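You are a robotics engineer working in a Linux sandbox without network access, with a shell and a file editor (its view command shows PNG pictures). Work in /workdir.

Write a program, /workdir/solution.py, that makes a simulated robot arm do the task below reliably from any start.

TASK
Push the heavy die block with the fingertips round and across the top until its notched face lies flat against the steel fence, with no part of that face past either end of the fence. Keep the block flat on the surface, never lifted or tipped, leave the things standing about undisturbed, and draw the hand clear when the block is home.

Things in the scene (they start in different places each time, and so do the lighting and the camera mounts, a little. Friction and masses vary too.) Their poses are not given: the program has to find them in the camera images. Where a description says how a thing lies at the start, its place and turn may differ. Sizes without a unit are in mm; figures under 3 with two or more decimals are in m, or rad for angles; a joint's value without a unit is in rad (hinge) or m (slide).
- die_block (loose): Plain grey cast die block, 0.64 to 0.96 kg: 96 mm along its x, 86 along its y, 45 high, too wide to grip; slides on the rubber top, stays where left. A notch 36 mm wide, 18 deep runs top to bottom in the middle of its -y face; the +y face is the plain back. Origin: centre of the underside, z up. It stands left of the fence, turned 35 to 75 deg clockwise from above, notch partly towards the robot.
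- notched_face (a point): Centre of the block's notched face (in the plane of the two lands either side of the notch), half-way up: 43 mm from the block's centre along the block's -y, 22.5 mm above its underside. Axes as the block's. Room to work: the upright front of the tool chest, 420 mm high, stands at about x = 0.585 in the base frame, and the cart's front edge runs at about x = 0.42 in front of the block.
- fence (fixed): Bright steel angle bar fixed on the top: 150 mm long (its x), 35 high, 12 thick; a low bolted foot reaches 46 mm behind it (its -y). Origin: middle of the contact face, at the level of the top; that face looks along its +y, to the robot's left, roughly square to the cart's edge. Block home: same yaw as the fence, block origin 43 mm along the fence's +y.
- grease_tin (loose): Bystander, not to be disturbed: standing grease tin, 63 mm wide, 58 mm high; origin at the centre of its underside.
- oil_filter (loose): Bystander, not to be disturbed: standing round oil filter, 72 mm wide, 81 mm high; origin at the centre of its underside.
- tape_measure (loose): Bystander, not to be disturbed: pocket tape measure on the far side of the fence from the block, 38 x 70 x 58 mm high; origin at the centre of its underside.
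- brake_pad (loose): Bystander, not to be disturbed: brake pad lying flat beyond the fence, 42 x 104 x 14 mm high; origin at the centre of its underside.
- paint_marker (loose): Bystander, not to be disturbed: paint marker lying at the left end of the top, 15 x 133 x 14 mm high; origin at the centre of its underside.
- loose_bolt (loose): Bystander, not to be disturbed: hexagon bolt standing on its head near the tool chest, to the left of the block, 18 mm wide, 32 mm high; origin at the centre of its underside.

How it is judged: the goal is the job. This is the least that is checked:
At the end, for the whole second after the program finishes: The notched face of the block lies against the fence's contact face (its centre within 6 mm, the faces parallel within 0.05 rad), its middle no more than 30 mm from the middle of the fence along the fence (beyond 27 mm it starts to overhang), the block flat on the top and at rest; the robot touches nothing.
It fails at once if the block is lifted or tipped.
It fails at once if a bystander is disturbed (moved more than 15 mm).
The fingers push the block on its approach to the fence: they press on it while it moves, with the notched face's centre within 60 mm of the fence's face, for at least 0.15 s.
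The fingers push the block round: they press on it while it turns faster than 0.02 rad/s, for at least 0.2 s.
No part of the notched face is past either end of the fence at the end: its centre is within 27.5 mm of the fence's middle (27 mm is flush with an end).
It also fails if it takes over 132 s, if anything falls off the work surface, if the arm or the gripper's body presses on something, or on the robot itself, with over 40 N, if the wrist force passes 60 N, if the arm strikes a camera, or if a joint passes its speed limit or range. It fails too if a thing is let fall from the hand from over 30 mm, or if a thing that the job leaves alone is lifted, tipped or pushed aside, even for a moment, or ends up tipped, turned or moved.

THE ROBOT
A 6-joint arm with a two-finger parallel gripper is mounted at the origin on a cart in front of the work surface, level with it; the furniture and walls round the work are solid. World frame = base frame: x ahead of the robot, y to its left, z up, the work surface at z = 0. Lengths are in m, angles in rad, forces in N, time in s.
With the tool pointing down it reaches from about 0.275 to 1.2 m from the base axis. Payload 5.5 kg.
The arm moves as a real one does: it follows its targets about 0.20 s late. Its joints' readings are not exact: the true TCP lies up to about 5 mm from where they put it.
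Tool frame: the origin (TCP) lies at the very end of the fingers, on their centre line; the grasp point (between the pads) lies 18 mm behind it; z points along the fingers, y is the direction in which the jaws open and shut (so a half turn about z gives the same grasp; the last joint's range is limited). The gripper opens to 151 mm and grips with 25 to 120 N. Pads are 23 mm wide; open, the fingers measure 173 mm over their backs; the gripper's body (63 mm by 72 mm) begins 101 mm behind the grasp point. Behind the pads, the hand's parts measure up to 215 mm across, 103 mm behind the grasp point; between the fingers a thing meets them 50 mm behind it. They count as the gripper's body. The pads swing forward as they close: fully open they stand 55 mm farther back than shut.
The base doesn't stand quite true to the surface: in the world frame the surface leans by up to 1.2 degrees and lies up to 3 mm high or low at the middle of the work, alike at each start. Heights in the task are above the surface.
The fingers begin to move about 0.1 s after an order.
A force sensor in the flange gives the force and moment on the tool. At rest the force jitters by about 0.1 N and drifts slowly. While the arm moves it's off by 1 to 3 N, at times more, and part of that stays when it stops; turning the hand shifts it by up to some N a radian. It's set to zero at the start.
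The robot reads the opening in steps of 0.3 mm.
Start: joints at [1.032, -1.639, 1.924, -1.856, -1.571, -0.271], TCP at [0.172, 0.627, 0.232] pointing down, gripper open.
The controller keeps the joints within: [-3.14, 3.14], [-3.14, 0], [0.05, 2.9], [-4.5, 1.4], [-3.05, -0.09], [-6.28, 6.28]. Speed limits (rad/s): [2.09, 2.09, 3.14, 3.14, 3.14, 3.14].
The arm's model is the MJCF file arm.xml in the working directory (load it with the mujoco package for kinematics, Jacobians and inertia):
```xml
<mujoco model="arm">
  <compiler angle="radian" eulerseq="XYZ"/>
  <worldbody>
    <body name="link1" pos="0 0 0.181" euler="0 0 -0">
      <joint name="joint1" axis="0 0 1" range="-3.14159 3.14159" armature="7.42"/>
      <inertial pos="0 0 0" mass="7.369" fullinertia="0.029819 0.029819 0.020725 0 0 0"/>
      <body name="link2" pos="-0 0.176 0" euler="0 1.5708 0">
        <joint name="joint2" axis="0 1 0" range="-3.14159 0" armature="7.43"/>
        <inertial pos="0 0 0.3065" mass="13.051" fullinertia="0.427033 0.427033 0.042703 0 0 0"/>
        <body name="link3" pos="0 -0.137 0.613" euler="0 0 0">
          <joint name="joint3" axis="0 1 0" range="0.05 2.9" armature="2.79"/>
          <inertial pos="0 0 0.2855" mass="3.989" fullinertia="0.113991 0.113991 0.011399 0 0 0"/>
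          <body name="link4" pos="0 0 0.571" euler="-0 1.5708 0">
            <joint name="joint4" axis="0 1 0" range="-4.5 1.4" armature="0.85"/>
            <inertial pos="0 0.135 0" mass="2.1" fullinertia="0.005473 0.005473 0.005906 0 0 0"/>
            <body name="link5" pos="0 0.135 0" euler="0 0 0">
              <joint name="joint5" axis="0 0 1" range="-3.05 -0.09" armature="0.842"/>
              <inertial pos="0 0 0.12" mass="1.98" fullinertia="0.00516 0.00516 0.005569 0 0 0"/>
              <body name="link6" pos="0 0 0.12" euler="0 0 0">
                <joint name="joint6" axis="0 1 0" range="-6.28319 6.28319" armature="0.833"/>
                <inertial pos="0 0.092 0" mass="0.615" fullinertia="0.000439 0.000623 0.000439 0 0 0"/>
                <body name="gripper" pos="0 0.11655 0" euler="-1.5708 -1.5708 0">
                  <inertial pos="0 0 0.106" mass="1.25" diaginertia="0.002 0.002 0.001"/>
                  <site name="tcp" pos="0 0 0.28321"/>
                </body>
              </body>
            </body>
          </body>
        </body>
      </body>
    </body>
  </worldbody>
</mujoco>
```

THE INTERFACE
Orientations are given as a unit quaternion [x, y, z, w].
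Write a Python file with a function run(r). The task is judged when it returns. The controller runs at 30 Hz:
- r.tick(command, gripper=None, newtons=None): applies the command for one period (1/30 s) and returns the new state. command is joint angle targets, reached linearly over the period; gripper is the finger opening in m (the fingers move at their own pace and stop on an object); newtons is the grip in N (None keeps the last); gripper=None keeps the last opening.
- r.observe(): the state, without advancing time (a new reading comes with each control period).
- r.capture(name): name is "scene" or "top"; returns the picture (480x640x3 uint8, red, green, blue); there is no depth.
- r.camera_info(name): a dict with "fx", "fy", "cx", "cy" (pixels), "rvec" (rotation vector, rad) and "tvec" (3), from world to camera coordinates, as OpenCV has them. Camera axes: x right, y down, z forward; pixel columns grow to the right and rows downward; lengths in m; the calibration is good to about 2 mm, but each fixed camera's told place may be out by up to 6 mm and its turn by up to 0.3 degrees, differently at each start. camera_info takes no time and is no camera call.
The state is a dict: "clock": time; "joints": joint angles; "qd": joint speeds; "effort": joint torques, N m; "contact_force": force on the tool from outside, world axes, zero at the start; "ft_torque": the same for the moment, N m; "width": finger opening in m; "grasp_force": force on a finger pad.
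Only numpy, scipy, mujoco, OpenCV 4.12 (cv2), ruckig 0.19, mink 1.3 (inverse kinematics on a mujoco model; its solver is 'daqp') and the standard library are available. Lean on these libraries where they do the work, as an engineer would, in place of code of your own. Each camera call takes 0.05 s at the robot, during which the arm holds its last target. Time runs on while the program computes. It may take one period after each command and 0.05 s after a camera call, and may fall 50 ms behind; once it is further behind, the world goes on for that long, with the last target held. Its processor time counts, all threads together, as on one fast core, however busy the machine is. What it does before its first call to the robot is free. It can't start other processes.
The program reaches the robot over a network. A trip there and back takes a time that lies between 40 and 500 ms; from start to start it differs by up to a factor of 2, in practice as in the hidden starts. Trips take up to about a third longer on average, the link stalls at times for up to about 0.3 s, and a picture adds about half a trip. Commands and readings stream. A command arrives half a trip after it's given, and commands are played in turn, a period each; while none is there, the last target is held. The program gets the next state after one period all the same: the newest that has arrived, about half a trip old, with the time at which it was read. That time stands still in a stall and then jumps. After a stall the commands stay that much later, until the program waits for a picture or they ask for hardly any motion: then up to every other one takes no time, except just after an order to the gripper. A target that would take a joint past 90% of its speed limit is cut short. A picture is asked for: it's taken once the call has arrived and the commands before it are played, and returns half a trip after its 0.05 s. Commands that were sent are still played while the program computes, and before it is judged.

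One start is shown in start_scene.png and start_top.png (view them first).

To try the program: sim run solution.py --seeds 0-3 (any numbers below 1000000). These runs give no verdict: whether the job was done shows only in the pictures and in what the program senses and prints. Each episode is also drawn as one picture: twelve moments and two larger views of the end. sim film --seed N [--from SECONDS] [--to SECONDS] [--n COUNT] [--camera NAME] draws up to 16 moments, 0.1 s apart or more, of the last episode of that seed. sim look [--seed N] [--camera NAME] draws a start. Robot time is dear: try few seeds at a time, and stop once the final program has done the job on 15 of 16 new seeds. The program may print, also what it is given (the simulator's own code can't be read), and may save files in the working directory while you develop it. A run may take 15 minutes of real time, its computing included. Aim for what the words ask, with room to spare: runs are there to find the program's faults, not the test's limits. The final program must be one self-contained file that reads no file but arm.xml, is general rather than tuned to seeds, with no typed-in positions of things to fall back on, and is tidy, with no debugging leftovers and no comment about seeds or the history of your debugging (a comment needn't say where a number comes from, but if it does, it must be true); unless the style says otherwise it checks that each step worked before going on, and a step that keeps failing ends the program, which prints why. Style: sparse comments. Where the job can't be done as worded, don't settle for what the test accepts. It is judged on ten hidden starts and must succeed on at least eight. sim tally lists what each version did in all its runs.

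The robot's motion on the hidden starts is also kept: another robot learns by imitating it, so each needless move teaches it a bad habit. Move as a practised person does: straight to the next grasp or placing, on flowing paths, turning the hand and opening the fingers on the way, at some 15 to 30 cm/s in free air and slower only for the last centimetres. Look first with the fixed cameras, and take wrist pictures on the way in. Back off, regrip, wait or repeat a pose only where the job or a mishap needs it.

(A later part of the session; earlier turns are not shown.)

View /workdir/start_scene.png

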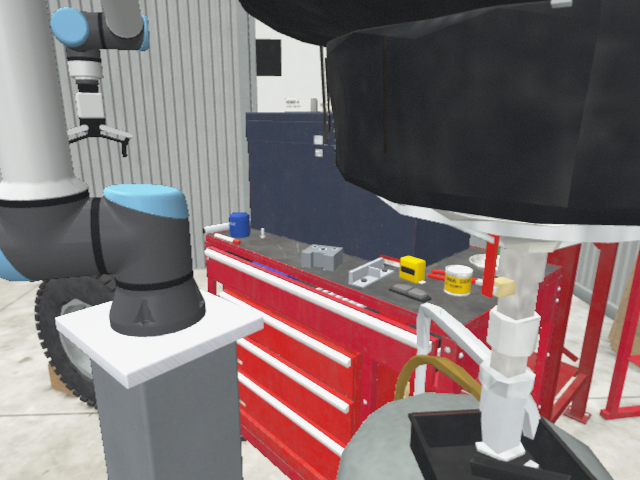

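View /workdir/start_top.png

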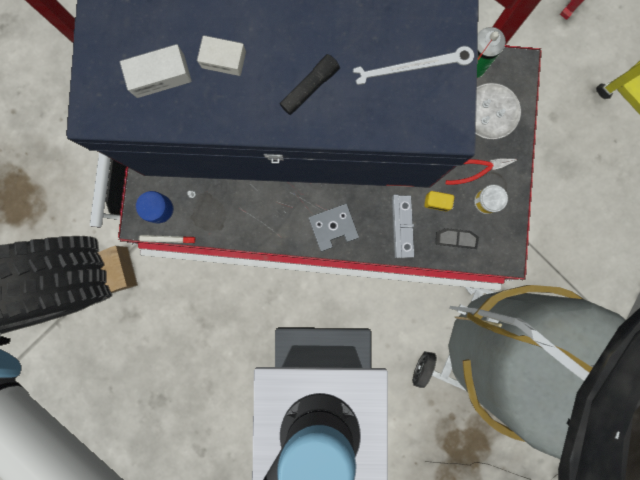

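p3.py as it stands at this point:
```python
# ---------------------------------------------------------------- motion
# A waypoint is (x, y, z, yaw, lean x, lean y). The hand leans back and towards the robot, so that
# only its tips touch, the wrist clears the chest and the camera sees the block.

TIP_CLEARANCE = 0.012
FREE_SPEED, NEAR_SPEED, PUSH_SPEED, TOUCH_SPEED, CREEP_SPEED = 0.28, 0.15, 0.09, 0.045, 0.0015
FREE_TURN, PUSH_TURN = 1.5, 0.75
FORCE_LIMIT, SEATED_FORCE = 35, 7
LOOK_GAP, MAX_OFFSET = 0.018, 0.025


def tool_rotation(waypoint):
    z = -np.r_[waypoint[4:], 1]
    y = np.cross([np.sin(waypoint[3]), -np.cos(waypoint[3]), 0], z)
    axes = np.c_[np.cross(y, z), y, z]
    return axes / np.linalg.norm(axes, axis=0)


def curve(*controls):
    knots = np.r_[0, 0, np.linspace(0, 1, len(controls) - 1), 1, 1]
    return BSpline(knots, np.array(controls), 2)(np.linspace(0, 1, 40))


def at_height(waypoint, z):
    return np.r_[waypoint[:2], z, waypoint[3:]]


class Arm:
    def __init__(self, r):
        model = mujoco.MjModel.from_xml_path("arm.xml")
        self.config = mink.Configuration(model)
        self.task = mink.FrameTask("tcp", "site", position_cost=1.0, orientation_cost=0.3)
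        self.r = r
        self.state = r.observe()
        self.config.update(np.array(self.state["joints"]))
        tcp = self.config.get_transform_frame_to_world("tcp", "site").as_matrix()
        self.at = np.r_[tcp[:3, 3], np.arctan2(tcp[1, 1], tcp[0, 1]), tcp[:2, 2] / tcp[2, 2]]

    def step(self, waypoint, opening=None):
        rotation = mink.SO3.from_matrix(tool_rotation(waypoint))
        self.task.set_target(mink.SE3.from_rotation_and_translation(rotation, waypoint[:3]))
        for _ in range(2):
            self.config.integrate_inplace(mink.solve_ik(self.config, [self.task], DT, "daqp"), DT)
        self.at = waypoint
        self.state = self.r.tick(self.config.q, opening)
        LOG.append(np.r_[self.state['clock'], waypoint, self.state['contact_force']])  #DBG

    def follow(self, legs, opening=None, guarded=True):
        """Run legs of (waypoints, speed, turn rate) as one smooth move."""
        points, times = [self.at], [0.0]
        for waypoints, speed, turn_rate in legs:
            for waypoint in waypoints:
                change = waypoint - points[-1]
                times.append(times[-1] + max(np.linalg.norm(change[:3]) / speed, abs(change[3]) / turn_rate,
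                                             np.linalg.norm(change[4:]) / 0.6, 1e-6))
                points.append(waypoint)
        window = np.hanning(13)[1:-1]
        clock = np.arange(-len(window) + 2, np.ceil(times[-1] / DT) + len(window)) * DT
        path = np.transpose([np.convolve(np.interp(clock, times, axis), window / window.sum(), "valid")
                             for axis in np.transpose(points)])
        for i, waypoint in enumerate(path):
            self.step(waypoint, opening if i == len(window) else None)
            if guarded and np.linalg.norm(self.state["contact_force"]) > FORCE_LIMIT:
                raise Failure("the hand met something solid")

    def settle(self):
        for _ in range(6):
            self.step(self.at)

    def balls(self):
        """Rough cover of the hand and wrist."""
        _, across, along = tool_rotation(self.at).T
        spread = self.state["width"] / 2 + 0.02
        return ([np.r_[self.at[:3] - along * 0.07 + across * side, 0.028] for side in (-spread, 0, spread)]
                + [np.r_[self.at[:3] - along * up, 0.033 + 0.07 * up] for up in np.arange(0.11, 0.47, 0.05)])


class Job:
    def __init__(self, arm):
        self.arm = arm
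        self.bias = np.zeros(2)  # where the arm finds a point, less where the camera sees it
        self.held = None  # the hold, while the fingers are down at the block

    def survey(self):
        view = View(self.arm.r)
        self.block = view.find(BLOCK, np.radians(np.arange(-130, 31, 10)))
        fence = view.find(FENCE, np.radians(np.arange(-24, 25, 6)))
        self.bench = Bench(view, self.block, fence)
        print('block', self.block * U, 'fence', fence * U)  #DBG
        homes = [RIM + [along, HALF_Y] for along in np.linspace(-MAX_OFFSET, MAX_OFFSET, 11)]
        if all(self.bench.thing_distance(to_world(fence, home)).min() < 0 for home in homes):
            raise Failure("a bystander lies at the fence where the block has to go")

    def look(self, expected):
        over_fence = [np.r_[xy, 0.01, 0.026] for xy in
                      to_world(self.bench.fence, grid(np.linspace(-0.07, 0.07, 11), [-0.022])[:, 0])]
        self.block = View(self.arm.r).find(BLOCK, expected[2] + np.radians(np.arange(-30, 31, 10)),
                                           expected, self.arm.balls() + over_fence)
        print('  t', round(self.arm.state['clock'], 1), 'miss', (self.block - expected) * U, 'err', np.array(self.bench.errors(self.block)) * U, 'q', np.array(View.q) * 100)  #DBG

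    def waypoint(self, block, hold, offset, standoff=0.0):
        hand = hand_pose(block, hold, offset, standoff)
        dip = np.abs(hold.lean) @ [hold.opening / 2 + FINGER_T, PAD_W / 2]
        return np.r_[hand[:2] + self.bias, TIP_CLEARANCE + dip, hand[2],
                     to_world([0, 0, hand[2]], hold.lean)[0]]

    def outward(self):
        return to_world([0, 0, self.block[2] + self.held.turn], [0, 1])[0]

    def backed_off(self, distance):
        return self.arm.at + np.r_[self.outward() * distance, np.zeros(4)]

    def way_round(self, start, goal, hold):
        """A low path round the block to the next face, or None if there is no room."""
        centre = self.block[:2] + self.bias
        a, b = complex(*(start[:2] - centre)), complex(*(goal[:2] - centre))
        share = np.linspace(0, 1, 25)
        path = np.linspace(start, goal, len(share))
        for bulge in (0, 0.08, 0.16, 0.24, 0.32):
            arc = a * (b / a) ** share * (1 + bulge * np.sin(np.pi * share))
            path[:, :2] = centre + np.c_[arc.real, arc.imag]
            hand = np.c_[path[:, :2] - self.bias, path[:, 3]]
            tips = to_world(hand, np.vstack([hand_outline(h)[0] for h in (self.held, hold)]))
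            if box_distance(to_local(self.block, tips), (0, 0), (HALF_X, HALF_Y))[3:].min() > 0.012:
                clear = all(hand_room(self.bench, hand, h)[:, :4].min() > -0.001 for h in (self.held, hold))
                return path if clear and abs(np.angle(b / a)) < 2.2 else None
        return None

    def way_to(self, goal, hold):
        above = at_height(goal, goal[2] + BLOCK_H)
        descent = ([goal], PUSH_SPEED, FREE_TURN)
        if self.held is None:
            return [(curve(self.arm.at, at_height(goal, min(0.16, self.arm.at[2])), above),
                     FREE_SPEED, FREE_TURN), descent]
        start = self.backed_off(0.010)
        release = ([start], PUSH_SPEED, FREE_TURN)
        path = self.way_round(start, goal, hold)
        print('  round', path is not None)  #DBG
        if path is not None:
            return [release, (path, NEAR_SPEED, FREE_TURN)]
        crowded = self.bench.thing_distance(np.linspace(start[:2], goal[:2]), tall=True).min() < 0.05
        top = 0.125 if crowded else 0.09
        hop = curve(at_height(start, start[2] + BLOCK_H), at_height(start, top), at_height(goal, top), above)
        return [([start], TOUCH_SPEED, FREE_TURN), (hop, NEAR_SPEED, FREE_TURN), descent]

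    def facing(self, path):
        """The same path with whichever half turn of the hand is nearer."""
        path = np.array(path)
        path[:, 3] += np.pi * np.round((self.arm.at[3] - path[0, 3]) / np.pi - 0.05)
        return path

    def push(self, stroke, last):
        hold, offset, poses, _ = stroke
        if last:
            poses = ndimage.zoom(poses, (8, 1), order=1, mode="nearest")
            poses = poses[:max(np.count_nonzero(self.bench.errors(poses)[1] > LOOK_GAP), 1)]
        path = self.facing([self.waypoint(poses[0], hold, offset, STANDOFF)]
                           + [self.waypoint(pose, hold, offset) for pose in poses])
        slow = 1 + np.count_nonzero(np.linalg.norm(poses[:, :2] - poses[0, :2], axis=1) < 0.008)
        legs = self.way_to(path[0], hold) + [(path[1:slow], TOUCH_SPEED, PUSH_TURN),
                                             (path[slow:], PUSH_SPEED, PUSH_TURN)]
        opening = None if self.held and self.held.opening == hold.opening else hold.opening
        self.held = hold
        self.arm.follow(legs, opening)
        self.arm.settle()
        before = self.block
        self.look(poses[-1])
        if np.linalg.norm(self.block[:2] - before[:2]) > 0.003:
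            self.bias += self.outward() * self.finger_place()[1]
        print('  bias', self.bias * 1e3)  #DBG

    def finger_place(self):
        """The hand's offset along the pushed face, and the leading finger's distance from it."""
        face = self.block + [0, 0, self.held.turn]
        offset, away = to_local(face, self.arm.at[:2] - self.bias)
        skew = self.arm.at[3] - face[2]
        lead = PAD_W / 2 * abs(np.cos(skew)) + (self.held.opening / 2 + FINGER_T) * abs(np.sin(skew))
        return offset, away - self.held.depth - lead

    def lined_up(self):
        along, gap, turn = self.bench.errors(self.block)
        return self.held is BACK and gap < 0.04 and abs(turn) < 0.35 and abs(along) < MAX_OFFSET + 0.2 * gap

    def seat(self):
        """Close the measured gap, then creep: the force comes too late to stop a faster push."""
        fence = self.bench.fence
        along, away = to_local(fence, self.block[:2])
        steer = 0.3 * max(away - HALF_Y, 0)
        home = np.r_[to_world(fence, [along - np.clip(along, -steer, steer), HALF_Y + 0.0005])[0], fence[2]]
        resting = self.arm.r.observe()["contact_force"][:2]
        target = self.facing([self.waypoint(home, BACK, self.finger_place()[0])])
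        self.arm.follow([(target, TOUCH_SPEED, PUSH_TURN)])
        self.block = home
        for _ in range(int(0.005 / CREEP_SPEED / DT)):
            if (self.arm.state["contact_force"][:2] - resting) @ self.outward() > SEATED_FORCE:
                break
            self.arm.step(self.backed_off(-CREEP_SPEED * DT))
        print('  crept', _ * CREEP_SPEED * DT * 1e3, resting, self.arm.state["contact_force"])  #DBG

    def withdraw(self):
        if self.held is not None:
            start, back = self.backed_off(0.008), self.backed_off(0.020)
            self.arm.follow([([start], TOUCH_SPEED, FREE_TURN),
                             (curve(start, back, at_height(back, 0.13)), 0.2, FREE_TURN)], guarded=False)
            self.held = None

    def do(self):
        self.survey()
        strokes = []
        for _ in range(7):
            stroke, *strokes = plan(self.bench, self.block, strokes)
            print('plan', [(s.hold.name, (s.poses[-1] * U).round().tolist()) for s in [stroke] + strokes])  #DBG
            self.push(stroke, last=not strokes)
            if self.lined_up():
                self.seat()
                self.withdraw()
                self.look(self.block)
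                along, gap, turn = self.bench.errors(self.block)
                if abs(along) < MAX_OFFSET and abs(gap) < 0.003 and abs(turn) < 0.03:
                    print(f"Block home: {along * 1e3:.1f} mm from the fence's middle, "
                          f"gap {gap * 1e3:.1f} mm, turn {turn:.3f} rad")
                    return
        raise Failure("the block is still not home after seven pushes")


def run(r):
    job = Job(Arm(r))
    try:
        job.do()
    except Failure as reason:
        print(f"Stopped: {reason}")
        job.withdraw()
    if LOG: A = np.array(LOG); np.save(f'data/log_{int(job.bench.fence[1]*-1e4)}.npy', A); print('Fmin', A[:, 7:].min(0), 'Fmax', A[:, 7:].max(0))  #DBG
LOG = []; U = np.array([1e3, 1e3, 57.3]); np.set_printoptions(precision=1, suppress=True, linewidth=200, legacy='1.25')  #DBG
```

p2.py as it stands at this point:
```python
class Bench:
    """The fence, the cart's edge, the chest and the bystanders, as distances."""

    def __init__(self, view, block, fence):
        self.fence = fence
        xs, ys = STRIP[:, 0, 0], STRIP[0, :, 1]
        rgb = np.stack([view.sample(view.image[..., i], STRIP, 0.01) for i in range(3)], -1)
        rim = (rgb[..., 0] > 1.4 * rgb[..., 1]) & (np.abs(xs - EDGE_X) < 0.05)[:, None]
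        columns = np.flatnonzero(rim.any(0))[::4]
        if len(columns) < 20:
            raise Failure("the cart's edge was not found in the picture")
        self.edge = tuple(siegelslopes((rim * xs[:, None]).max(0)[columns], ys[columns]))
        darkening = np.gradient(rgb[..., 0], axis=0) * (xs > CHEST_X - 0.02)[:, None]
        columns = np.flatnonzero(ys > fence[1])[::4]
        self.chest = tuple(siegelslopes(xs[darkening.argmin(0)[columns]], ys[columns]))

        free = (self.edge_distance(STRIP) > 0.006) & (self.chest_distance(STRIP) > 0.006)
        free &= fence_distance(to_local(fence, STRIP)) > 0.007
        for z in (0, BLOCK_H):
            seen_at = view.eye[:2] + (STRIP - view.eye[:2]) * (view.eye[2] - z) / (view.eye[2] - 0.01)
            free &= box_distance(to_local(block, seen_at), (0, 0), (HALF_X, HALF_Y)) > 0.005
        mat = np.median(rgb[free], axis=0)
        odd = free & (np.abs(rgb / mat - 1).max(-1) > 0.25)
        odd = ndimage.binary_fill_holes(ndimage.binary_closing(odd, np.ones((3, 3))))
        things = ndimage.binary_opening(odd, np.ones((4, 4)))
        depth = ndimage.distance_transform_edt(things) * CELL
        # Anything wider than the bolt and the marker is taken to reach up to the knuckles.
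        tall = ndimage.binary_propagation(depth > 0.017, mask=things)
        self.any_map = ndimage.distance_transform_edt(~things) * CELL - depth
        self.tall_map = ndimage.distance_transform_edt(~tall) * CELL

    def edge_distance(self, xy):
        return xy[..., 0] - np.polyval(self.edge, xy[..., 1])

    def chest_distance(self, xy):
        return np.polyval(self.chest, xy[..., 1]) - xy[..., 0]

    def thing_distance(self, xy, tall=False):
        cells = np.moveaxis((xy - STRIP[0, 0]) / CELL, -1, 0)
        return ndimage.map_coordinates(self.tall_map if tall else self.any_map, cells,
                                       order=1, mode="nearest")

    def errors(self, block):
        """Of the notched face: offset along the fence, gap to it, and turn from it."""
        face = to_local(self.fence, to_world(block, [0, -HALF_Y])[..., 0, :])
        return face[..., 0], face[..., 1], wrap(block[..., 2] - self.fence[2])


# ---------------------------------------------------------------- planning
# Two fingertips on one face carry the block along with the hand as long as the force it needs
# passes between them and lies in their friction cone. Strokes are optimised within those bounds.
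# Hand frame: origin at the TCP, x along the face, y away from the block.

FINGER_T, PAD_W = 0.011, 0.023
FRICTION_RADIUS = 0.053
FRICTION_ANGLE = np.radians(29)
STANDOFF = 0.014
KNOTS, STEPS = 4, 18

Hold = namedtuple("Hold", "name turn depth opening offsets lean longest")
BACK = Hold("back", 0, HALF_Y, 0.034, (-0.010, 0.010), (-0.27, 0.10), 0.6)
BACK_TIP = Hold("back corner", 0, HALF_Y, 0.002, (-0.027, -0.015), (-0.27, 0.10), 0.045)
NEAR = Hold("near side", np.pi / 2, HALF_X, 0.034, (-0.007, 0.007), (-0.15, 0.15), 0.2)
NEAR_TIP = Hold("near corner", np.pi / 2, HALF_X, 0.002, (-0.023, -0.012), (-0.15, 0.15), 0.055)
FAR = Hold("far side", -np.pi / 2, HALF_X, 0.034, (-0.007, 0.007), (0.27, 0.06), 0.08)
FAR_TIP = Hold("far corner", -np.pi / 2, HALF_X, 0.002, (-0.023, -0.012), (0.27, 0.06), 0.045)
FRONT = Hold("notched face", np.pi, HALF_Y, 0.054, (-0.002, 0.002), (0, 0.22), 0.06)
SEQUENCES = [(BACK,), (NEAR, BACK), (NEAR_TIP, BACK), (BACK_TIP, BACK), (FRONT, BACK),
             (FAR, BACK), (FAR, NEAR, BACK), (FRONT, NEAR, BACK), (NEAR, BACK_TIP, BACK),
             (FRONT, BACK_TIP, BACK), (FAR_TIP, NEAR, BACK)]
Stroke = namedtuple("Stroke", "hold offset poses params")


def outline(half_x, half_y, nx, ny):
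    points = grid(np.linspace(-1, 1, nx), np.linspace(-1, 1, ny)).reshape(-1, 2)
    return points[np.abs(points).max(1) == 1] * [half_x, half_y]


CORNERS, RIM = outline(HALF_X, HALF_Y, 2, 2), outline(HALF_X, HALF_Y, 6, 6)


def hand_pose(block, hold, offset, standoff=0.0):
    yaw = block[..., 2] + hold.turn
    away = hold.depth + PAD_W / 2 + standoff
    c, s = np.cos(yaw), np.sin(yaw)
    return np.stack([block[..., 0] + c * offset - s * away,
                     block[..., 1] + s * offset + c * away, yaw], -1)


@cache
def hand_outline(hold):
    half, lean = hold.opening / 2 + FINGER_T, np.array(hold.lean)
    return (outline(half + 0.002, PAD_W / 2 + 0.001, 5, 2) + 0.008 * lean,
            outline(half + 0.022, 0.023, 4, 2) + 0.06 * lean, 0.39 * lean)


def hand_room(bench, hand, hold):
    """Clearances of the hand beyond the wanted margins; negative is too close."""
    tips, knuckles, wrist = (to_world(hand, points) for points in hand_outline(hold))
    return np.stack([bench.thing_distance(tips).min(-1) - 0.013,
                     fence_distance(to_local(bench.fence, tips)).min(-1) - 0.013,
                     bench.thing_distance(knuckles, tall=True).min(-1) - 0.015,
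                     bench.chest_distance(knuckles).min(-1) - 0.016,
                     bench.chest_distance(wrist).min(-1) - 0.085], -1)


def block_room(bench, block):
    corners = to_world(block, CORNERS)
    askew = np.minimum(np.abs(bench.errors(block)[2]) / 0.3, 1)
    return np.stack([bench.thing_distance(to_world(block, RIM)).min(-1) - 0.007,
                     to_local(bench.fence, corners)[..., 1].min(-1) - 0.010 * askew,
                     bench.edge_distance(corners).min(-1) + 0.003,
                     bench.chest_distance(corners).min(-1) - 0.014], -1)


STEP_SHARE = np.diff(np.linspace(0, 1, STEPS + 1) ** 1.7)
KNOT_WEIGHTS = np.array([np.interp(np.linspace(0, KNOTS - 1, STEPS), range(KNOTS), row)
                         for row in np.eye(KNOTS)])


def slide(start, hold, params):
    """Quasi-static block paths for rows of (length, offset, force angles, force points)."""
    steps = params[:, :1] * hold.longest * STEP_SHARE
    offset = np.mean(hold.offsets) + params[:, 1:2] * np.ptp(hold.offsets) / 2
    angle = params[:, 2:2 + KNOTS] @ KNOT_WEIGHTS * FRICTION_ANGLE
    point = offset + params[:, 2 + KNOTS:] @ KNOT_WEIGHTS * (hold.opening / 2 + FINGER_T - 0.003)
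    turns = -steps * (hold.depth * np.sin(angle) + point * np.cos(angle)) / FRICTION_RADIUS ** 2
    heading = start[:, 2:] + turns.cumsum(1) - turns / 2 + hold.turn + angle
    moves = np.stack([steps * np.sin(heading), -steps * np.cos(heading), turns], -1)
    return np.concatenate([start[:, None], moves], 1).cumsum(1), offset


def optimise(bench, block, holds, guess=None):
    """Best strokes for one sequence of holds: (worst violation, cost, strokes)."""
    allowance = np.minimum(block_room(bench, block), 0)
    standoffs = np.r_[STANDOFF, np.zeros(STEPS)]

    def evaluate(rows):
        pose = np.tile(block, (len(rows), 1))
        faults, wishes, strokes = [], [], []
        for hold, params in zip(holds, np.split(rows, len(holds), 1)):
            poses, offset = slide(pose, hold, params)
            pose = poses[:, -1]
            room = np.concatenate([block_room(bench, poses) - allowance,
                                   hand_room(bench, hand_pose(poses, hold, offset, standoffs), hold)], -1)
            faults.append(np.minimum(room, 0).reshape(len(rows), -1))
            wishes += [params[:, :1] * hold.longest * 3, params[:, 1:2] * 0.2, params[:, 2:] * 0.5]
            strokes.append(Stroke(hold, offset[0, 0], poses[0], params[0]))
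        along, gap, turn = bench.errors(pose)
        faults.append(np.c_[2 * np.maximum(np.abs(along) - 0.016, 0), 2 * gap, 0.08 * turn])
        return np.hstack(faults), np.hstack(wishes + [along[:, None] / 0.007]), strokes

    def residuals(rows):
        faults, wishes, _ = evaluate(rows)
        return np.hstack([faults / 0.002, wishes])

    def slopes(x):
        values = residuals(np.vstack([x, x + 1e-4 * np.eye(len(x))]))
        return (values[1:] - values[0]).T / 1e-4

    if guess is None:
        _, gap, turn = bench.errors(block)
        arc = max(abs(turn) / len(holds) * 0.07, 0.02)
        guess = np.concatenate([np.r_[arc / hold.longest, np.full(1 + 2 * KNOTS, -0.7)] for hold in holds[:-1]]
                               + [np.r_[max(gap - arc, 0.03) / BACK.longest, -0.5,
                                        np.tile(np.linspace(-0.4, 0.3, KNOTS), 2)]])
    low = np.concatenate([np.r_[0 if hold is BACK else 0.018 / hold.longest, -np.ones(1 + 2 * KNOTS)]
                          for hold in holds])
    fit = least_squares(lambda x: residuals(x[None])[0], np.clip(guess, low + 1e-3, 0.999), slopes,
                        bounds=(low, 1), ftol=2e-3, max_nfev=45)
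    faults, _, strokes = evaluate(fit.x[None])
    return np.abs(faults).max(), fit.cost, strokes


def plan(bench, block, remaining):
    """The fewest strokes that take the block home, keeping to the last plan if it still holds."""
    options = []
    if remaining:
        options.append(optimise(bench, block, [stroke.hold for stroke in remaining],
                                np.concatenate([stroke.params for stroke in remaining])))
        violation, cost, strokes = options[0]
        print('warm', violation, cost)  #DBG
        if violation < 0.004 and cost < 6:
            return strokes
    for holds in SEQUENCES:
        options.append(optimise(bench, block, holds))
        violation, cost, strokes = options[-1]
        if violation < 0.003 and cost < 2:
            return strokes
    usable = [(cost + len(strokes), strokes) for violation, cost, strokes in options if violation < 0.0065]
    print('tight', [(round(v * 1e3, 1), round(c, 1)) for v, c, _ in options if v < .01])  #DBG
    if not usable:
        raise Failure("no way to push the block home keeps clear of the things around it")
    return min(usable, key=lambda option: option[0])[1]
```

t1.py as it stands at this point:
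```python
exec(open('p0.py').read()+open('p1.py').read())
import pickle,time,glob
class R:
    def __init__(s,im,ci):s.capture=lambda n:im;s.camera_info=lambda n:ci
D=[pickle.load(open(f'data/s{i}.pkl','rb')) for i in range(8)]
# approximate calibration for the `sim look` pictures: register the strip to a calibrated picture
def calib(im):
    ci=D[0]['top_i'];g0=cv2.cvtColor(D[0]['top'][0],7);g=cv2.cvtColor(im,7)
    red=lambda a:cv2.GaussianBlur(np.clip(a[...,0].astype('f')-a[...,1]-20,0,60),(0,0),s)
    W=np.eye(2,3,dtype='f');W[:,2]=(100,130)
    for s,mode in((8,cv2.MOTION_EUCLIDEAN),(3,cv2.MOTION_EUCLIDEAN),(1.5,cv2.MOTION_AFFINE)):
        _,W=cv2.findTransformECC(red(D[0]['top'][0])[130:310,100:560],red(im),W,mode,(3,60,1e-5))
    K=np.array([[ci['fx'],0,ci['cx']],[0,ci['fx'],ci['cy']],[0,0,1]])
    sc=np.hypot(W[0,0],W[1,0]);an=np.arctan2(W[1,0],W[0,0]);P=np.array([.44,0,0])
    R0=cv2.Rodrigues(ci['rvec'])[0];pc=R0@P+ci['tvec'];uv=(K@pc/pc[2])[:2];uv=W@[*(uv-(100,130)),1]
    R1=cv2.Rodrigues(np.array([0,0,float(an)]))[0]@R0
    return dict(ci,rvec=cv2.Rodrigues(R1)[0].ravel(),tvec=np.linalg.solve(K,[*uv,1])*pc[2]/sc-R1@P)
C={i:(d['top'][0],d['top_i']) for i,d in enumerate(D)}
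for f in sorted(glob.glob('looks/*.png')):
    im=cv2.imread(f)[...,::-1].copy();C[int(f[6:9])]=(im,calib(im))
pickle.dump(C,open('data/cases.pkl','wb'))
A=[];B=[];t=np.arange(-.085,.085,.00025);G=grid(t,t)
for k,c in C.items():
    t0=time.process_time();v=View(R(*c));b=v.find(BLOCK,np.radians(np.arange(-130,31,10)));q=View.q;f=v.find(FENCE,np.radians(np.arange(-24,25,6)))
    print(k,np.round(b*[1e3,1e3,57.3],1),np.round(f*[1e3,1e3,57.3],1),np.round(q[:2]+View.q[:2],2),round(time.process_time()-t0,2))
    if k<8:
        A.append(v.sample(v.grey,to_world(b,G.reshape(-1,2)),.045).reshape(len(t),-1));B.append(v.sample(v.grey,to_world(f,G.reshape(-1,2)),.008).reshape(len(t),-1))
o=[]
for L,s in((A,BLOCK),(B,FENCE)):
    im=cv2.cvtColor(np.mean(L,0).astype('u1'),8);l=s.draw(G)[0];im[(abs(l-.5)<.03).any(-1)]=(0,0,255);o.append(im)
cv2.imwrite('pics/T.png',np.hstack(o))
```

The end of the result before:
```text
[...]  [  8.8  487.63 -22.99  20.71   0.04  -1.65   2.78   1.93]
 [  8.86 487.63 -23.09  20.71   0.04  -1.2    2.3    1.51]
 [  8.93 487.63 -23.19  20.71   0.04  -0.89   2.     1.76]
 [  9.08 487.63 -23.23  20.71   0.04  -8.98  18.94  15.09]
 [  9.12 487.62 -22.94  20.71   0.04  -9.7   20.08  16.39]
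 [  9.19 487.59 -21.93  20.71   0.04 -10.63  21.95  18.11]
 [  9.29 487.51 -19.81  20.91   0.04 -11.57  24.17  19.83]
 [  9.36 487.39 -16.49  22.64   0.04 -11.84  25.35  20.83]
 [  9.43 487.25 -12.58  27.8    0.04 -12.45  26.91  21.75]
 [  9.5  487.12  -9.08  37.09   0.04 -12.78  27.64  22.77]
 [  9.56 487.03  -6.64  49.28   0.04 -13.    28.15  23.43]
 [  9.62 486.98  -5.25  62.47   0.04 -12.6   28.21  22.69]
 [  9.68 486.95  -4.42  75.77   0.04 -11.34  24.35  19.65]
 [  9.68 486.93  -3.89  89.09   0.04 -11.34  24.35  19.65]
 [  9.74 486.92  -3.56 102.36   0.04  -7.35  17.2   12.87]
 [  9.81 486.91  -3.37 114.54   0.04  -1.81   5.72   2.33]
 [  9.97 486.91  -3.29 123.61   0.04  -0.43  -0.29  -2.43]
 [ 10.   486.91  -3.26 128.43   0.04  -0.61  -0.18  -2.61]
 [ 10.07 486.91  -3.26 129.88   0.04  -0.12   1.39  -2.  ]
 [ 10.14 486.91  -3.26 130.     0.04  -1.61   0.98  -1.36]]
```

```bash
cd /workdir; python - <<'E'
s=open('p3.py').read()
s=s.replace("0.045, 0.0015","0.045, 0.0012").replace("35, 7","35, 5").replace("HALF_Y + 0.0005","HALF_Y + CREEP_GAP").replace("LOOK_GAP, MAX_OFFSET = 0.018, 0.025","LOOK_GAP, CREEP_GAP, MAX_OFFSET = 0.018, 0.0013, 0.025")
s=s.replace("(0, 0.08, 0.16, 0.24, 0.32)","np.arange(0, 0.5, 0.06)").replace("[3:].min() > 0.012","[3:].min() > 0.011")
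open('p3.py','w').write(s)
E
cat p0.py p1.py p2.py p3.py > dev.py; sim run dev.py --seeds 0,6,113,120,121,130
```

```text
seed 0: ran (14.96 s, 0.42 s of it while the program computed)
  peaks (forces smoothed over 0.04 s; joint_speed as a share of its limit): {'wrist_N': 18.63, 'joint_speed': 0.57}
  printed:
    block [516.7 228.8 -60.3] fence [506.5 -40.5  -1.6]
    plan [('near corner', [533.0, 189.0, -24.0]), ('back', [508.0, 2.0, -2.0])]
      t 4.8 miss [1.6 9.1 5.8] err [  9.3 198.5 -16.4] q [11.6 88.5 91.5]
      bias [ 0.4 -0.1]
    warm 1.799035142621613e-05 0.18294271471255374
    plan [('back', [508.0, 2.0, -2.0])]
      round False
      t 10.3 miss [ 1.   4.1 -0.7] err [-0.5 23.9 -2. ] q [10.4 84.3 80.6]
      bias [ 0.1 -4.7]
      crept 0.5599999999999999 [-0.7  4.3] [-3.1 10.6  7.3]
      t 13.1 miss [-0.3 -0.4 -0.2] err [-0.4  0.9 -0.2] q [10.4 91.9 85.1]
    Block home: -0.4 mm from the fence's middle, gap 0.9 mm, turn -0.004 rad
    Fmin [-10.2  -6.3  -2.7] Fmax [ 2.6 15.4 10.2]
seed 6: ran (18.18 s, 0.97 s of it while the program computed)
  peaks (forces smoothed over 0.04 s; joint_speed as a share of its limit): {'wrist_N': 16.85, 'joint_speed': 0.41}
  printed:
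    block [476.   20.4 -94.1] fence [491.5 -75.3  -2.7]
    plan [('notched face', [519.0, 17.0, -47.0]), ('back corner', [491.0, -15.0, -10.0]), ('back', [491.0, -32.0, -3.0])]
      t 6.3 miss [-4.2  2.5 -0.3] err [-11.2  64.7 -44.2] q [11.9 92.  90.9]
      bias [1.1 1.1]
    warm 4.58136820345509e-05 0.7607624341883589
    plan [('back corner', [488.0, -14.0, -9.0]), ('back', [490.0, -32.0, -3.0])]
      round False
      t 10.9 miss [8.  5.2 5.9] err [ 1.4 23.6 -0.2] q [12.3 85.2 90.9]
      bias [ 0.9 -3.2]
    warm 9.064726647842747e-06 0.007741557560030785
    plan [('back', [494.0, -32.0, -3.0])]
      round True
      t 12.9 miss [-0.3 -0.4  0.1] err [ 0.9 17.7 -0.2] q [12.3 83.  78.6]
      bias [ 0.9 -2.7]
      crept 0.8799999999999998 [-0.5  2.7] [-1.5  8.6  5.6]
      t 16.0 miss [ 0.4 -0.6 -0. ] err [ 0.5  0.7 -0. ] q [12.3 87.2 85.5]
    Block home: 0.5 mm from the fence's middle, gap 0.7 mm, turn -0.000 rad
    Fmin [-3.4 -6.4 -3.1] Fmax [ 4.4 14.6  9.5]
seed 113: ran (2.82 s, 0.89 s of it while the program computed)
  peaks (forces smoothed over 0.04 s; joint_speed as a share of its limit): {'wrist_N': 0.03, 'joint_speed': 0.0}
  printed:
    block [512.1 101.1 -87. ] fence [504.9 -22.6   7.1]
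    tight [(6.9, 11.6)]
    Stopped: no way to push the block home keeps clear of the things around it
seed 120: ran (16.77 s, 0.78 s of it while the program computed)
  peaks (forces smoothed over 0.04 s; joint_speed as a share of its limit): {'wrist_N': 21.86, 'joint_speed': 0.63}
  printed:
    block [507.2 230.2 -41.6] fence [489.2 -70.4   9.9]
    plan [('near corner', [533.0, 198.0, -14.0]), ('back', [482.0, -28.0, 10.0])]
      t 4.7 miss [-3.3 11.6  8. ] err [ 77.  227.1 -15.6] q [15.1 85.5 86.5]
      bias [ 4.2 -0.4]
    warm 0.011004333127853084 15.467790639280595
    plan [('back corner', [530.0, 191.0, 1.0]), ('back', [482.0, -28.0, 10.0])]
      round True
      t 7.8 miss [ 2.4 -2.7  1.7] err [ 81.8 205.1  -6.9] q [16.  85.8 93.8]
      bias [4.1 2.6]
    warm 8.782225435467469e-06 0.30276423996491464
    plan [('back', [482.0, -28.0, 10.0])]
      round True
      t 11.9 miss [ 2.   1.9 -0.9] err [ 3.7 20.6 -6.6] q [13.  80.6 81.5]
      bias [4.2 0.5]
      crept 0.5599999999999999 [1.1 2.7] [-2.1  8.8  6.2]
      t 14.8 miss [-0.3 -0.6  0.1] err [2.2 0.7 0.1] q [13.6 86.6 83.9]
    Block home: 2.2 mm from the fence's middle, gap 0.7 mm, turn 0.002 rad
    Fmin [-4.7 -3.7 -3. ] Fmax [ 2.6 18.  12. ]
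seed 121: ran (19.67 s, 0.99 s of it while the program computed)
  peaks (forces smoothed over 0.04 s; joint_speed as a share of its limit): {'wrist_N': 13.89, 'joint_speed': 0.59}
  printed:
    block [507.4  76.2 -85.6] fence [504.2 -19.4   1.8]
    tight [(5.1, 4.0), (5.1, 3.6), (3.6, 2.1)]
    plan [('far corner', [497.0, 119.0, -62.0]), ('near side', [521.0, 70.0, -24.0]), ('back', [503.0, 24.0, 2.0])]
      t 6.0 miss [-1.1  0.1 -1.4] err [-43.1 120.7 -65. ] q [16.4 76.  75.4]
      bias [-0.2  0.3]
    warm 2.8866693456188805e-05 0.4296888530760026
    plan [('near side', [521.0, 68.0, -24.0]), ('back', [503.0, 24.0, 2.0])]
      round False
      t 10.7 miss [-3.7  5.7 -0.4] err [ -3.   54.3 -26.3] q [19.7 74.5 79.1]
      bias [ 5.3 -2.1]
    warm 1.7339630012101456e-05 0.12086969555068307
    plan [('back', [502.0, 24.0, 2.0])]
      round False
      t 14.9 miss [-1.1 -3.9 -1.2] err [-6.3 14.7 -9.6] q [18.4 79.3 85.4]
      bias [5.7 1. ]
      crept 0.6 [0.5 1.9] [-1.7  7.   4.3]
      t 17.7 miss [-0.9 -0.8 -0.2] err [-1.1  0.5 -0.2] q [18.  82.8 89.3]
    Block home: -1.1 mm from the fence's middle, gap 0.5 mm, turn -0.004 rad
    Fmin [-3.  -3.8 -2.7] Fmax [ 1.9 12.5  5.8]
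seed 130: ran (17.89 s, 0.71 s of it while the program computed)
  peaks (forces smoothed over 0.04 s; joint_speed as a share of its limit): {'wrist_N': 14.49, 'joint_speed': 0.43}
  printed:
    block [484.9  36.6 -69.2] fence [496.8 -58.8   1.8]
    plan [('notched face', [525.0, 71.0, -24.0]), ('back', [496.0, -16.0, 2.0])]
      t 5.8 miss [ 4.5  3.2 -0.8] err [ 17.8  92.9 -26.4] q [11.7 93.5 96.6]
      bias [-1.8 -3.9]
    warm 0.0055071413705480715 3.888032436414685
    plan [('back corner', [523.0, 56.0, -17.0]), ('back', [496.0, -16.0, 2.0])]
      round False
      t 9.9 miss [3.2 2.7 2.5] err [ 20.7  75.8 -16.5] q [ 9.8 86.7 86. ]
      bias [-2.6 -6.9]
    warm 1.7410474008805468e-05 0.12332543551521662
    plan [('back', [496.0, -16.0, 2.0])]
      round True
      t 12.5 miss [ 1.7  1.5 -0.8] err [ 3.3 19.6 -6.9] q [10.9 79.4 75.1]
      bias [-2.7 -8.9]
      crept 1.2 [1.1 2.4] [0.  7.9 6. ]
      t 15.9 miss [-1.  -0.9  0.1] err [1.8 0.5 0.1] q [11.  89.6 79.4]
    Block home: 1.8 mm from the fence's middle, gap 0.5 mm, turn 0.002 rad
    Fmin [-5.1 -2.8 -2.7] Fmax [ 2.9 12.7  9.1]
seed 0 drawn, picture: /workdir/pics/film_20_0.png
seed 6 drawn, picture: /workdir/pics/film_20_6.png
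seed 120 drawn, picture: /workdir/pics/film_20_120.png
seed 121 drawn, picture: /workdir/pics/film_20_121.png
seed 130 drawn, picture: /workdir/pics/film_20_130.png
6 run
```

```bash
cd /workdir; for s in $(seq 200 259); do f=$(sim look --seed $s --camera top | awk '{print $2}'); [ -f "$f" ] && mv $f looks/$s.png; done; OMP_NUM_THREADS=1 python t1.py | tail -60 | awk '{print}' | cut -c1-100 | tail -60
python - <<'E'
s=open('p2.py').read()
s=s.replace("FRICTION_RADIUS = 0.053","FRICTION_RADIUS = 0.050")
s=s.replace("(hold.opening / 2 + FINGER_T - 0.003)","(hold.opening / 2 + FINGER_T / 2)")
s=s.replace("(FAR_TIP, NEAR, BACK)]","(FAR_TIP, NEAR, BACK), (FAR, BACK_TIP, BACK),\n             (NEAR_TIP, BACK_TIP, BACK), (FAR, FRONT, BACK), (FAR_TIP, BACK)]")
s=s.replace("""            room = np.concatenate([block_room(bench, poses) - allowance,
                                   hand_room(bench, hand_pose(poses, hold, offset, standoffs), hold)], -1)
""","""            hand = hand_room(bench, hand_pose(poses, hold, offset, standoffs), hold)
            room = np.concatenate([block_room(bench, poses) - allowance, hand], -1)
            if strokes:  # spare room for the miss of the stroke before
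                wishes.append(np.minimum(hand[:, 0] / 0.009 - 1, 0))
""")
open('p2.py','w').write(s)
E
cat > t3.py <<'E'
exec(''.join(l for i in range(4) for l in open(f'p{i}.py') if '#DBG' not in l))
import pickle,time
class R:
    def __init__(s,im,ci):s.capture=lambda n:im;s.camera_info=lambda n:ci;s.q=np.array([1.032,-1.639,1.924,-1.856,-1.571,-0.271])
    def observe(s):return dict(joints=s.q)
C=pickle.load(open('data/cases.pkl','rb'));L=[]
for k,c in C.items():
    j=Job(Arm(R(*c)));t=time.process_time()
    try:
        j.survey();S=plan(j.bench,j.block,[]);rd=[]
        for a,b in zip(S,S[1:]):
            j.block=a.poses[-1];j.held=a.hold;j.arm.at=j.waypoint(j.block,a.hold,a.offset)
            g=j.facing([j.waypoint(j.block,b.hold,b.offset,STANDOFF)])[0];rd.append((j.way_round(j.backed_off(.01),g,b.hold) is not None,round(g[3]-j.arm.at[3])))
        print(k,[s.hold.name for s in S],rd,round(time.process_time()-t,1))
    except Failure as e:print(k,'FAIL',e);L.append(cv2.putText(c[0][160:285,110:490,::-1].copy(),str(k),(150,15),0,.4,(0,255,0)))
cv2.imwrite('pics/T.png',cv2.resize(np.vstack(L),None,fx=2,fy=2))
E
OMP_NUM_THREADS=1 python t3.py
```

View /workdir/pics/T.png

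```text
200 [517.  119.6 -59.8] [ 501.5 -187.8  -10.2] [0.14 0.96 0.1  0.96] 0.17
201 [503.4  43.5 -71.9] [ 497.4 -108.2   -9.3] [0.12 0.94 0.09 0.93] 0.17
202 [499.1  18.3 -74.5] [491.8 -83.3   4.2] [0.12 0.88 0.1  0.94] 0.18
203 [504.1 190.5 -75.3] [ 494.6 -153.9   -6.4] [0.13 0.88 0.09 0.97] 0.17
204 [500.1  38.4 -63.5] [ 487.3 -175.1   -6.5] [0.13 0.91 0.1  0.99] 0.17
205 [505.8  12.4 -87.3] [ 507.6 -181.5   -7.4] [0.14 0.91 0.09 0.96] 0.17
206 [502.1 149.6 -28.8] [ 495.6 -149.     8.5] [0.13 0.91 0.09 0.93] 0.18
207 [515.2 161.6 -72. ] [ 506.2 -150.1   -2. ] [0.14 0.93 0.09 0.96] 0.18
208 [511.8 107.3 -52.1] [ 4.892e+02 -1.242e+02  3.000e-01] [0.11 0.96 0.09 0.97] 0.17
209 [509.5  53.9 -63.3] [ 5.005e+02 -4.170e+01  4.000e-01] [0.13 0.93 0.09 0.98] 0.18
210 [495.4  56.1 -37. ] [ 510.7 -161.6  -10.9] [0.13 0.91 0.1  0.96] 0.17
211 [496.8  60.7 -48.9] [508.8 -48.9  -1.3] [0.1  0.96 0.09 0.96] 0.17
212 [495.3 106.2 -44. ] [506.9 -63.3   1.9] [0.12 0.91 0.11 0.95] 0.17
213 [510.2 204.  -67.8] [ 498.3 -179.8   -1.6] [0.12 0.95 0.08 0.97] 0.17
214 [499.   74.1 -61.4] [504.5 -60.8 -10.9] [0.14 0.92 0.11 0.97] 0.17
215 [508.8  73.3 -62.9] [ 494.5 -117.5    9.2] [0.14 0.91 0.08 0.93] 0.17
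216 [493.9  19.6 -36.4] [ 497.4 -126.     2.3] [0.14 0.84 0.08 0.94] 0.17
217 [515.1  85.7 -66.2] [ 493.7 -167.7    3.2] [0.15 0.89 0.1  0.93] 0.19
218 [502.7  98.6 -80.4] [505.3 -79.5   4.8] [0.16 0.9  0.1  0.97] 0.17
219 [503.5  53.2 -50.6] [503.8 -81.1  -3.9] [0.18 0.85 0.12 0.94] 0.17
220 [511.1  54.8 -49.1] [ 484.  -230.2    9.6] [0.14 0.94 0.09 0.94] 0.17
221 [509.2  63.  -59.3] [498.2 -97.8  -5.7] [0.14 0.95 0.1  0.98] 0.17
222 [503.8 134.1 -46.5] [506.6 -29.9   8.4] [0.16 0.86 0.13 0.94] 0.18
223 [506.5 195.  -29.8] [ 486.3 -185.2   -4.3] [0.14 0.95 0.1  0.96] 0.17
224 [509.4  83.3 -29.7] [505.7 -46.8  -9. ] [0.13 0.94 0.12 0.91] 0.17
225 [499.3 119.8 -73. ] [511.   15.9 -10.7] [0.16 0.92 0.12 0.95] 0.17
226 [512.9 139.3 -36.7] [497.1 -21.2  -0.5] [0.11 0.92 0.11 0.97] 0.18
227 [501.1 126.5 -70.9] [ 490.2 -105.5    2.7] [0.1  0.96 0.08 0.93] 0.17
228 [512.1 120.  -34.4] [ 505.9 -121.1  -11.4] [0.15 0.89 0.09 0.96] 0.18
229 [505.1 157.4 -48. ] [495.3 -89.2   8.4] [0.14 0.9  0.08 0.93] 0.17
230 [503.7 132.  -38.7] [494.4 -96.2  11.1] [0.12 0.94 0.09 0.96] 0.17
231 [528.4  67.6 -86.7] [493. -89.  -1.] [0.14 0.92 0.11 0.96] 0.17
232 [507.8 200.2 -15.9] [505.3 -38.6  -5.8] [0.13 0.92 0.09 0.97] 0.17
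233 [502.4 160.4 -74.2] [ 5.025e+02 -1.005e+02 -2.000e-01] [0.13 0.89 0.08 0.98] 0.16
234 [502.3 198.4 -80.1] [ 502.1 -143.4   -4.8] [0.14 0.95 0.08 0.97] 0.17
235 [503.8  91.9 -69.6] [ 487.7 -236.5   -9.3] [0.15 0.95 0.1  0.92] 0.17
236 [499.5  34.4 -58.6] [ 492.8 -208.6    5.2] [0.12 0.92 0.1  0.97] 0.17
237 [499.8  85.7 -53.5] [ 505.5 -110.5    6.6] [0.14 0.9  0.09 0.97] 0.17
238 [508.1  41.2 -68.1] [ 494.9 -124.2    2. ] [0.1  0.95 0.08 0.94] 0.17
239 [489.5  54.4 -85.6] [ 484.7 -163.1   -2.2] [0.16 0.89 0.11 0.94] 0.18
240 [506.3 187.7 -58.5] [ 507.5 -177.6   -2.3] [0.17 0.92 0.13 0.93] 0.17
241 [496.1  43.2 -41.9] [ 500.  -164.4   -3. ] [0.13 0.93 0.1  0.92] 0.17
242 [506.4 126.3 -35.4] [497.9 -64.8  -8.7] [0.15 0.81 0.1  0.92] 0.17
243 [503.  156.5 -13.3] [ 503.3 -143.4    2. ] [0.1  0.93 0.09 0.95] 0.18
244 [509.2 163.9 -75.8] [497.7 -37.8   3.5] [0.19 0.85 0.1  0.94] 0.18
245 [491.7  53.  -80.2] [ 495.2 -186.2   -9. ] [0.13 0.97 0.09 0.92] 0.17
246 [500.9  26.7 -46.6] [ 489.6 -185.1    4.8] [0.14 0.87 0.09 0.97] 0.17
247 [503.7  66.6 -62.4] [ 507.  -151.7  -10.9] [0.15 0.9  0.11 0.96] 0.18
248 [483.4   5.6 -84.6] [511.1 -90.2   6.1] [0.11 0.9  0.1  0.97] 0.18
249 [515.  196.4 -44. ] [504.2 -47.9   7.8] [0.13 0.88 0.09 0.96] 0.17
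250 [520.3  98.5 -85.5] [506.1 -32.   -0.6] [0.16 0.84 0.11 0.96] 0.17
251 [481.2  16.6 -82.6] [ 492.4 -126.4   -3. ] [0.12 0.91 0.09 0.92] 0.17
252 [495.  116.1 -90.6] [508.2 -67.6   1.6] [0.19 0.92 0.09 0.96] 0.17
253 [509.5 223.9 -38.5] [ 486.9 -153.1    4.4] [0.15 0.92 0.08 0.96] 0.18
254 [516.8 240.6 -29.4] [ 503.6 -157.8  -11.4] [0.13 0.96 0.08 0.97] 0.17
255 [516.7 160.3 -67.9] [502.5 -98.1   1.6] [0.13 0.95 0.09 0.96] 0.18
256 [505.6  77.3 -73.4] [ 496.1 -111.9   -5.4] [0.11 0.94 0.09 0.97] 0.18
257 [493.4  -3.7 -71.4] [ 486.5 -157.6   10. ] [0.12 0.93 0.09 0.95] 0.17
258 [494.1 119.6 -71.3] [ 501.  -132.9    3.3] [0.13 0.95 0.07 0.94] 0.17
259 [495.3  23.5 -39.3] [497.5 -96.6   4.4] [0.14 0.91 0.08 0.96] 0.17
0 ['near corner', 'back'] [(True, -2)] 0.3
1 ['near side', 'back'] [(True, -2)] 0.3
2 ['near side', 'back'] [(True, -2)] 0.3
3 ['back'] [] 0.2
4 ['near side', 'back'] [(True, -2)] 0.3
5 ['near side', 'back'] [(False, -2)] 0.3
6 ['notched face', 'back corner', 'back'] [(False, 0), (True, 0)] 0.8
7 ['near side', 'back'] [(False, -2)] 0.2
100 ['near side', 'back'] [(True, -2)] 0.3
102 ['back'] [] 0.2
103 ['near side', 'back'] [(True, -2)] 0.3
104 ['near side', 'back'] [(True, -2)] 0.3
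105 ['near side', 'back'] [(True, -2)] 0.3
106 ['near side', 'back'] [(True, -2)] 0.3
107 ['back'] [] 0.2
108 ['back'] [] 0.2
109 FAIL a bystander lies at the fence where the block has to go
110 ['near side', 'back'] [(True, -2)] 0.3
111 ['back'] [] 0.2
112 ['near side', 'back'] [(True, -2)] 0.3
113 ['far side', 'notched face', 'back'] [(False, -2), (False, 0)] 1.1
114 ['far side', 'back'] [(False, -2)] 0.4
115 ['near side', 'back'] [(True, -2)] 0.3
116 ['near side', 'back'] [(True, -2)] 0.3
117 ['near side', 'back'] [(True, -2)] 0.3
118 FAIL no way to push the block home keeps clear of the things around it
119 ['near side', 'back'] [(True, -2)] 0.3
120 ['near corner', 'back'] [(False, -2)] 0.3
121 ['far corner', 'near side', 'back'] [(False, 0), (True, -2)] 1.2
122 ['near side', 'back'] [(False, -2)] 0.3
123 ['back'] [] 0.2
124 ['near side', 'back'] [(False, -2)] 0.3
125 ['near side', 'back'] [(True, -2)] 0.3
126 ['near side', 'back'] [(True, -2)] 0.3
127 ['near side', 'back'] [(True, -2)] 0.3
128 ['near side', 'back'] [(True, -2)] 0.3
129 ['near side', 'back'] [(True, -2)] 0.3
130 ['notched face', 'back'] [(False, 0)] 0.5
131 ['near side', 'back'] [(True, -2)] 0.3
132 ['near side', 'back'] [(True, -2)] 0.3
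133 ['near side', 'back'] [(True, -2)] 0.3
134 ['near side', 'back'] [(True, -2)] 0.3
135 ['far side', 'back'] [(False, -2)] 0.5
136 ['near side', 'back'] [(True, -2)] 0.3
137 ['near side', 'back'] [(False, -2)] 0.3
138 ['near side', 'back'] [(True, -2)] 0.3
139 ['near side', 'back'] [(True, -2)] 0.3
140 ['near side', 'back'] [(False, -2)] 0.3
141 ['back'] [] 0.2
142 FAIL no way to push the block home keeps clear of the things around it
143 ['near side', 'back'] [(True, -2)] 0.3
144 ['back'] [] 0.2
145 ['back'] [] 0.2
146 ['near side', 'back'] [(False, -2)] 0.3
147 ['near side', 'back'] [(True, -2)] 0.3
148 ['near side', 'back'] [(True, -2)] 0.3
200 ['near side', 'back'] [(True, -2)] 0.3
201 ['near side', 'back'] [(True, -2)] 0.3
202 ['far side', 'back'] [(False, -2)] 0.5
203 ['near side', 'back'] [(True, -2)] 0.3
204 ['near side', 'back'] [(True, -2)] 0.3
205 ['near side', 'back'] [(True, -2)] 0.3
206 ['back'] [] 0.2
207 ['near side', 'back'] [(True, -2)] 0.3
208 ['near side', 'back'] [(True, -2)] 0.3
209 ['notched face', 'back corner', 'back'] [(False, 0), (True, 0)] 0.8
210 ['back'] [] 0.2
211 ['near side', 'back'] [(True, -2)] 0.3
212 ['back'] [] 0.2
213 ['near side', 'back'] [(True, -2)] 0.3
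214 ['near side', 'back'] [(True, -2)] 0.3
215 ['near side', 'back'] [(True, -2)] 0.3
216 ['back'] [] 0.2
217 ['near side', 'back'] [(True, -2)] 0.3
218 ['near side', 'back'] [(True, -2)] 0.3
219 ['near side', 'back'] [(True, -2)] 0.3
220 FAIL a bystander lies at the fence where the block has to go
221 ['near side', 'back'] [(True, -2)] 0.3
222 ['near side', 'back'] [(False, -2)] 0.3
223 ['near side', 'back'] [(False, -2)] 0.3
224 ['back'] [] 0.2
225 ['notched face', 'back corner', 'back'] [(False, 0), (False, 0)] 0.8
226 ['back'] [] 0.2
227 ['near side', 'back'] [(True, -2)] 0.3
228 ['back'] [] 0.2
229 ['back'] [] 0.2
230 ['back'] [] 0.2
231 ['near side', 'back'] [(False, -2)] 0.3
232 ['near side', 'back'] [(False, -2)] 0.3
233 ['near side', 'back'] [(True, -2)] 0.3
234 ['near side', 'back'] [(True, -2)] 0.3
235 FAIL a bystander lies at the fence where the block has to go
236 ['near side', 'back'] [(True, -2)] 0.3
237 ['back'] [] 0.2
238 ['near side', 'back'] [(True, -2)] 0.3
239 ['near side', 'back'] [(True, -2)] 0.3
240 ['near side', 'back'] [(True, -2)] 0.3
241 ['back'] [] 0.2
242 ['back'] [] 0.2
243 ['back'] [] 0.2
244 ['near side', 'back'] [(True, -2)] 0.3
245 ['near side', 'back'] [(True, -2)] 0.3
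246 ['back'] [] 0.2
247 ['near side', 'back'] [(True, -2)] 0.3
248 ['far side', 'back'] [(False, -2)] 0.5
249 ['near side', 'back'] [(True, -2)] 0.3
250 ['near side', 'back'] [(False, -2)] 0.3
251 ['near side', 'back'] [(True, -2)] 0.3
252 ['near side', 'back'] [(True, -2)] 0.3
253 ['back'] [] 0.2
254 ['back corner', 'back'] [(True, 0)] 0.4
255 ['near side', 'back'] [(True, -2)] 0.3
256 ['near side', 'back'] [(True, -2)] 0.3
257 ['near side', 'back'] [(True, -2)] 0.3
258 ['near side', 'back'] [(True, -2)] 0.3
259 ['back'] [] 0.2
```

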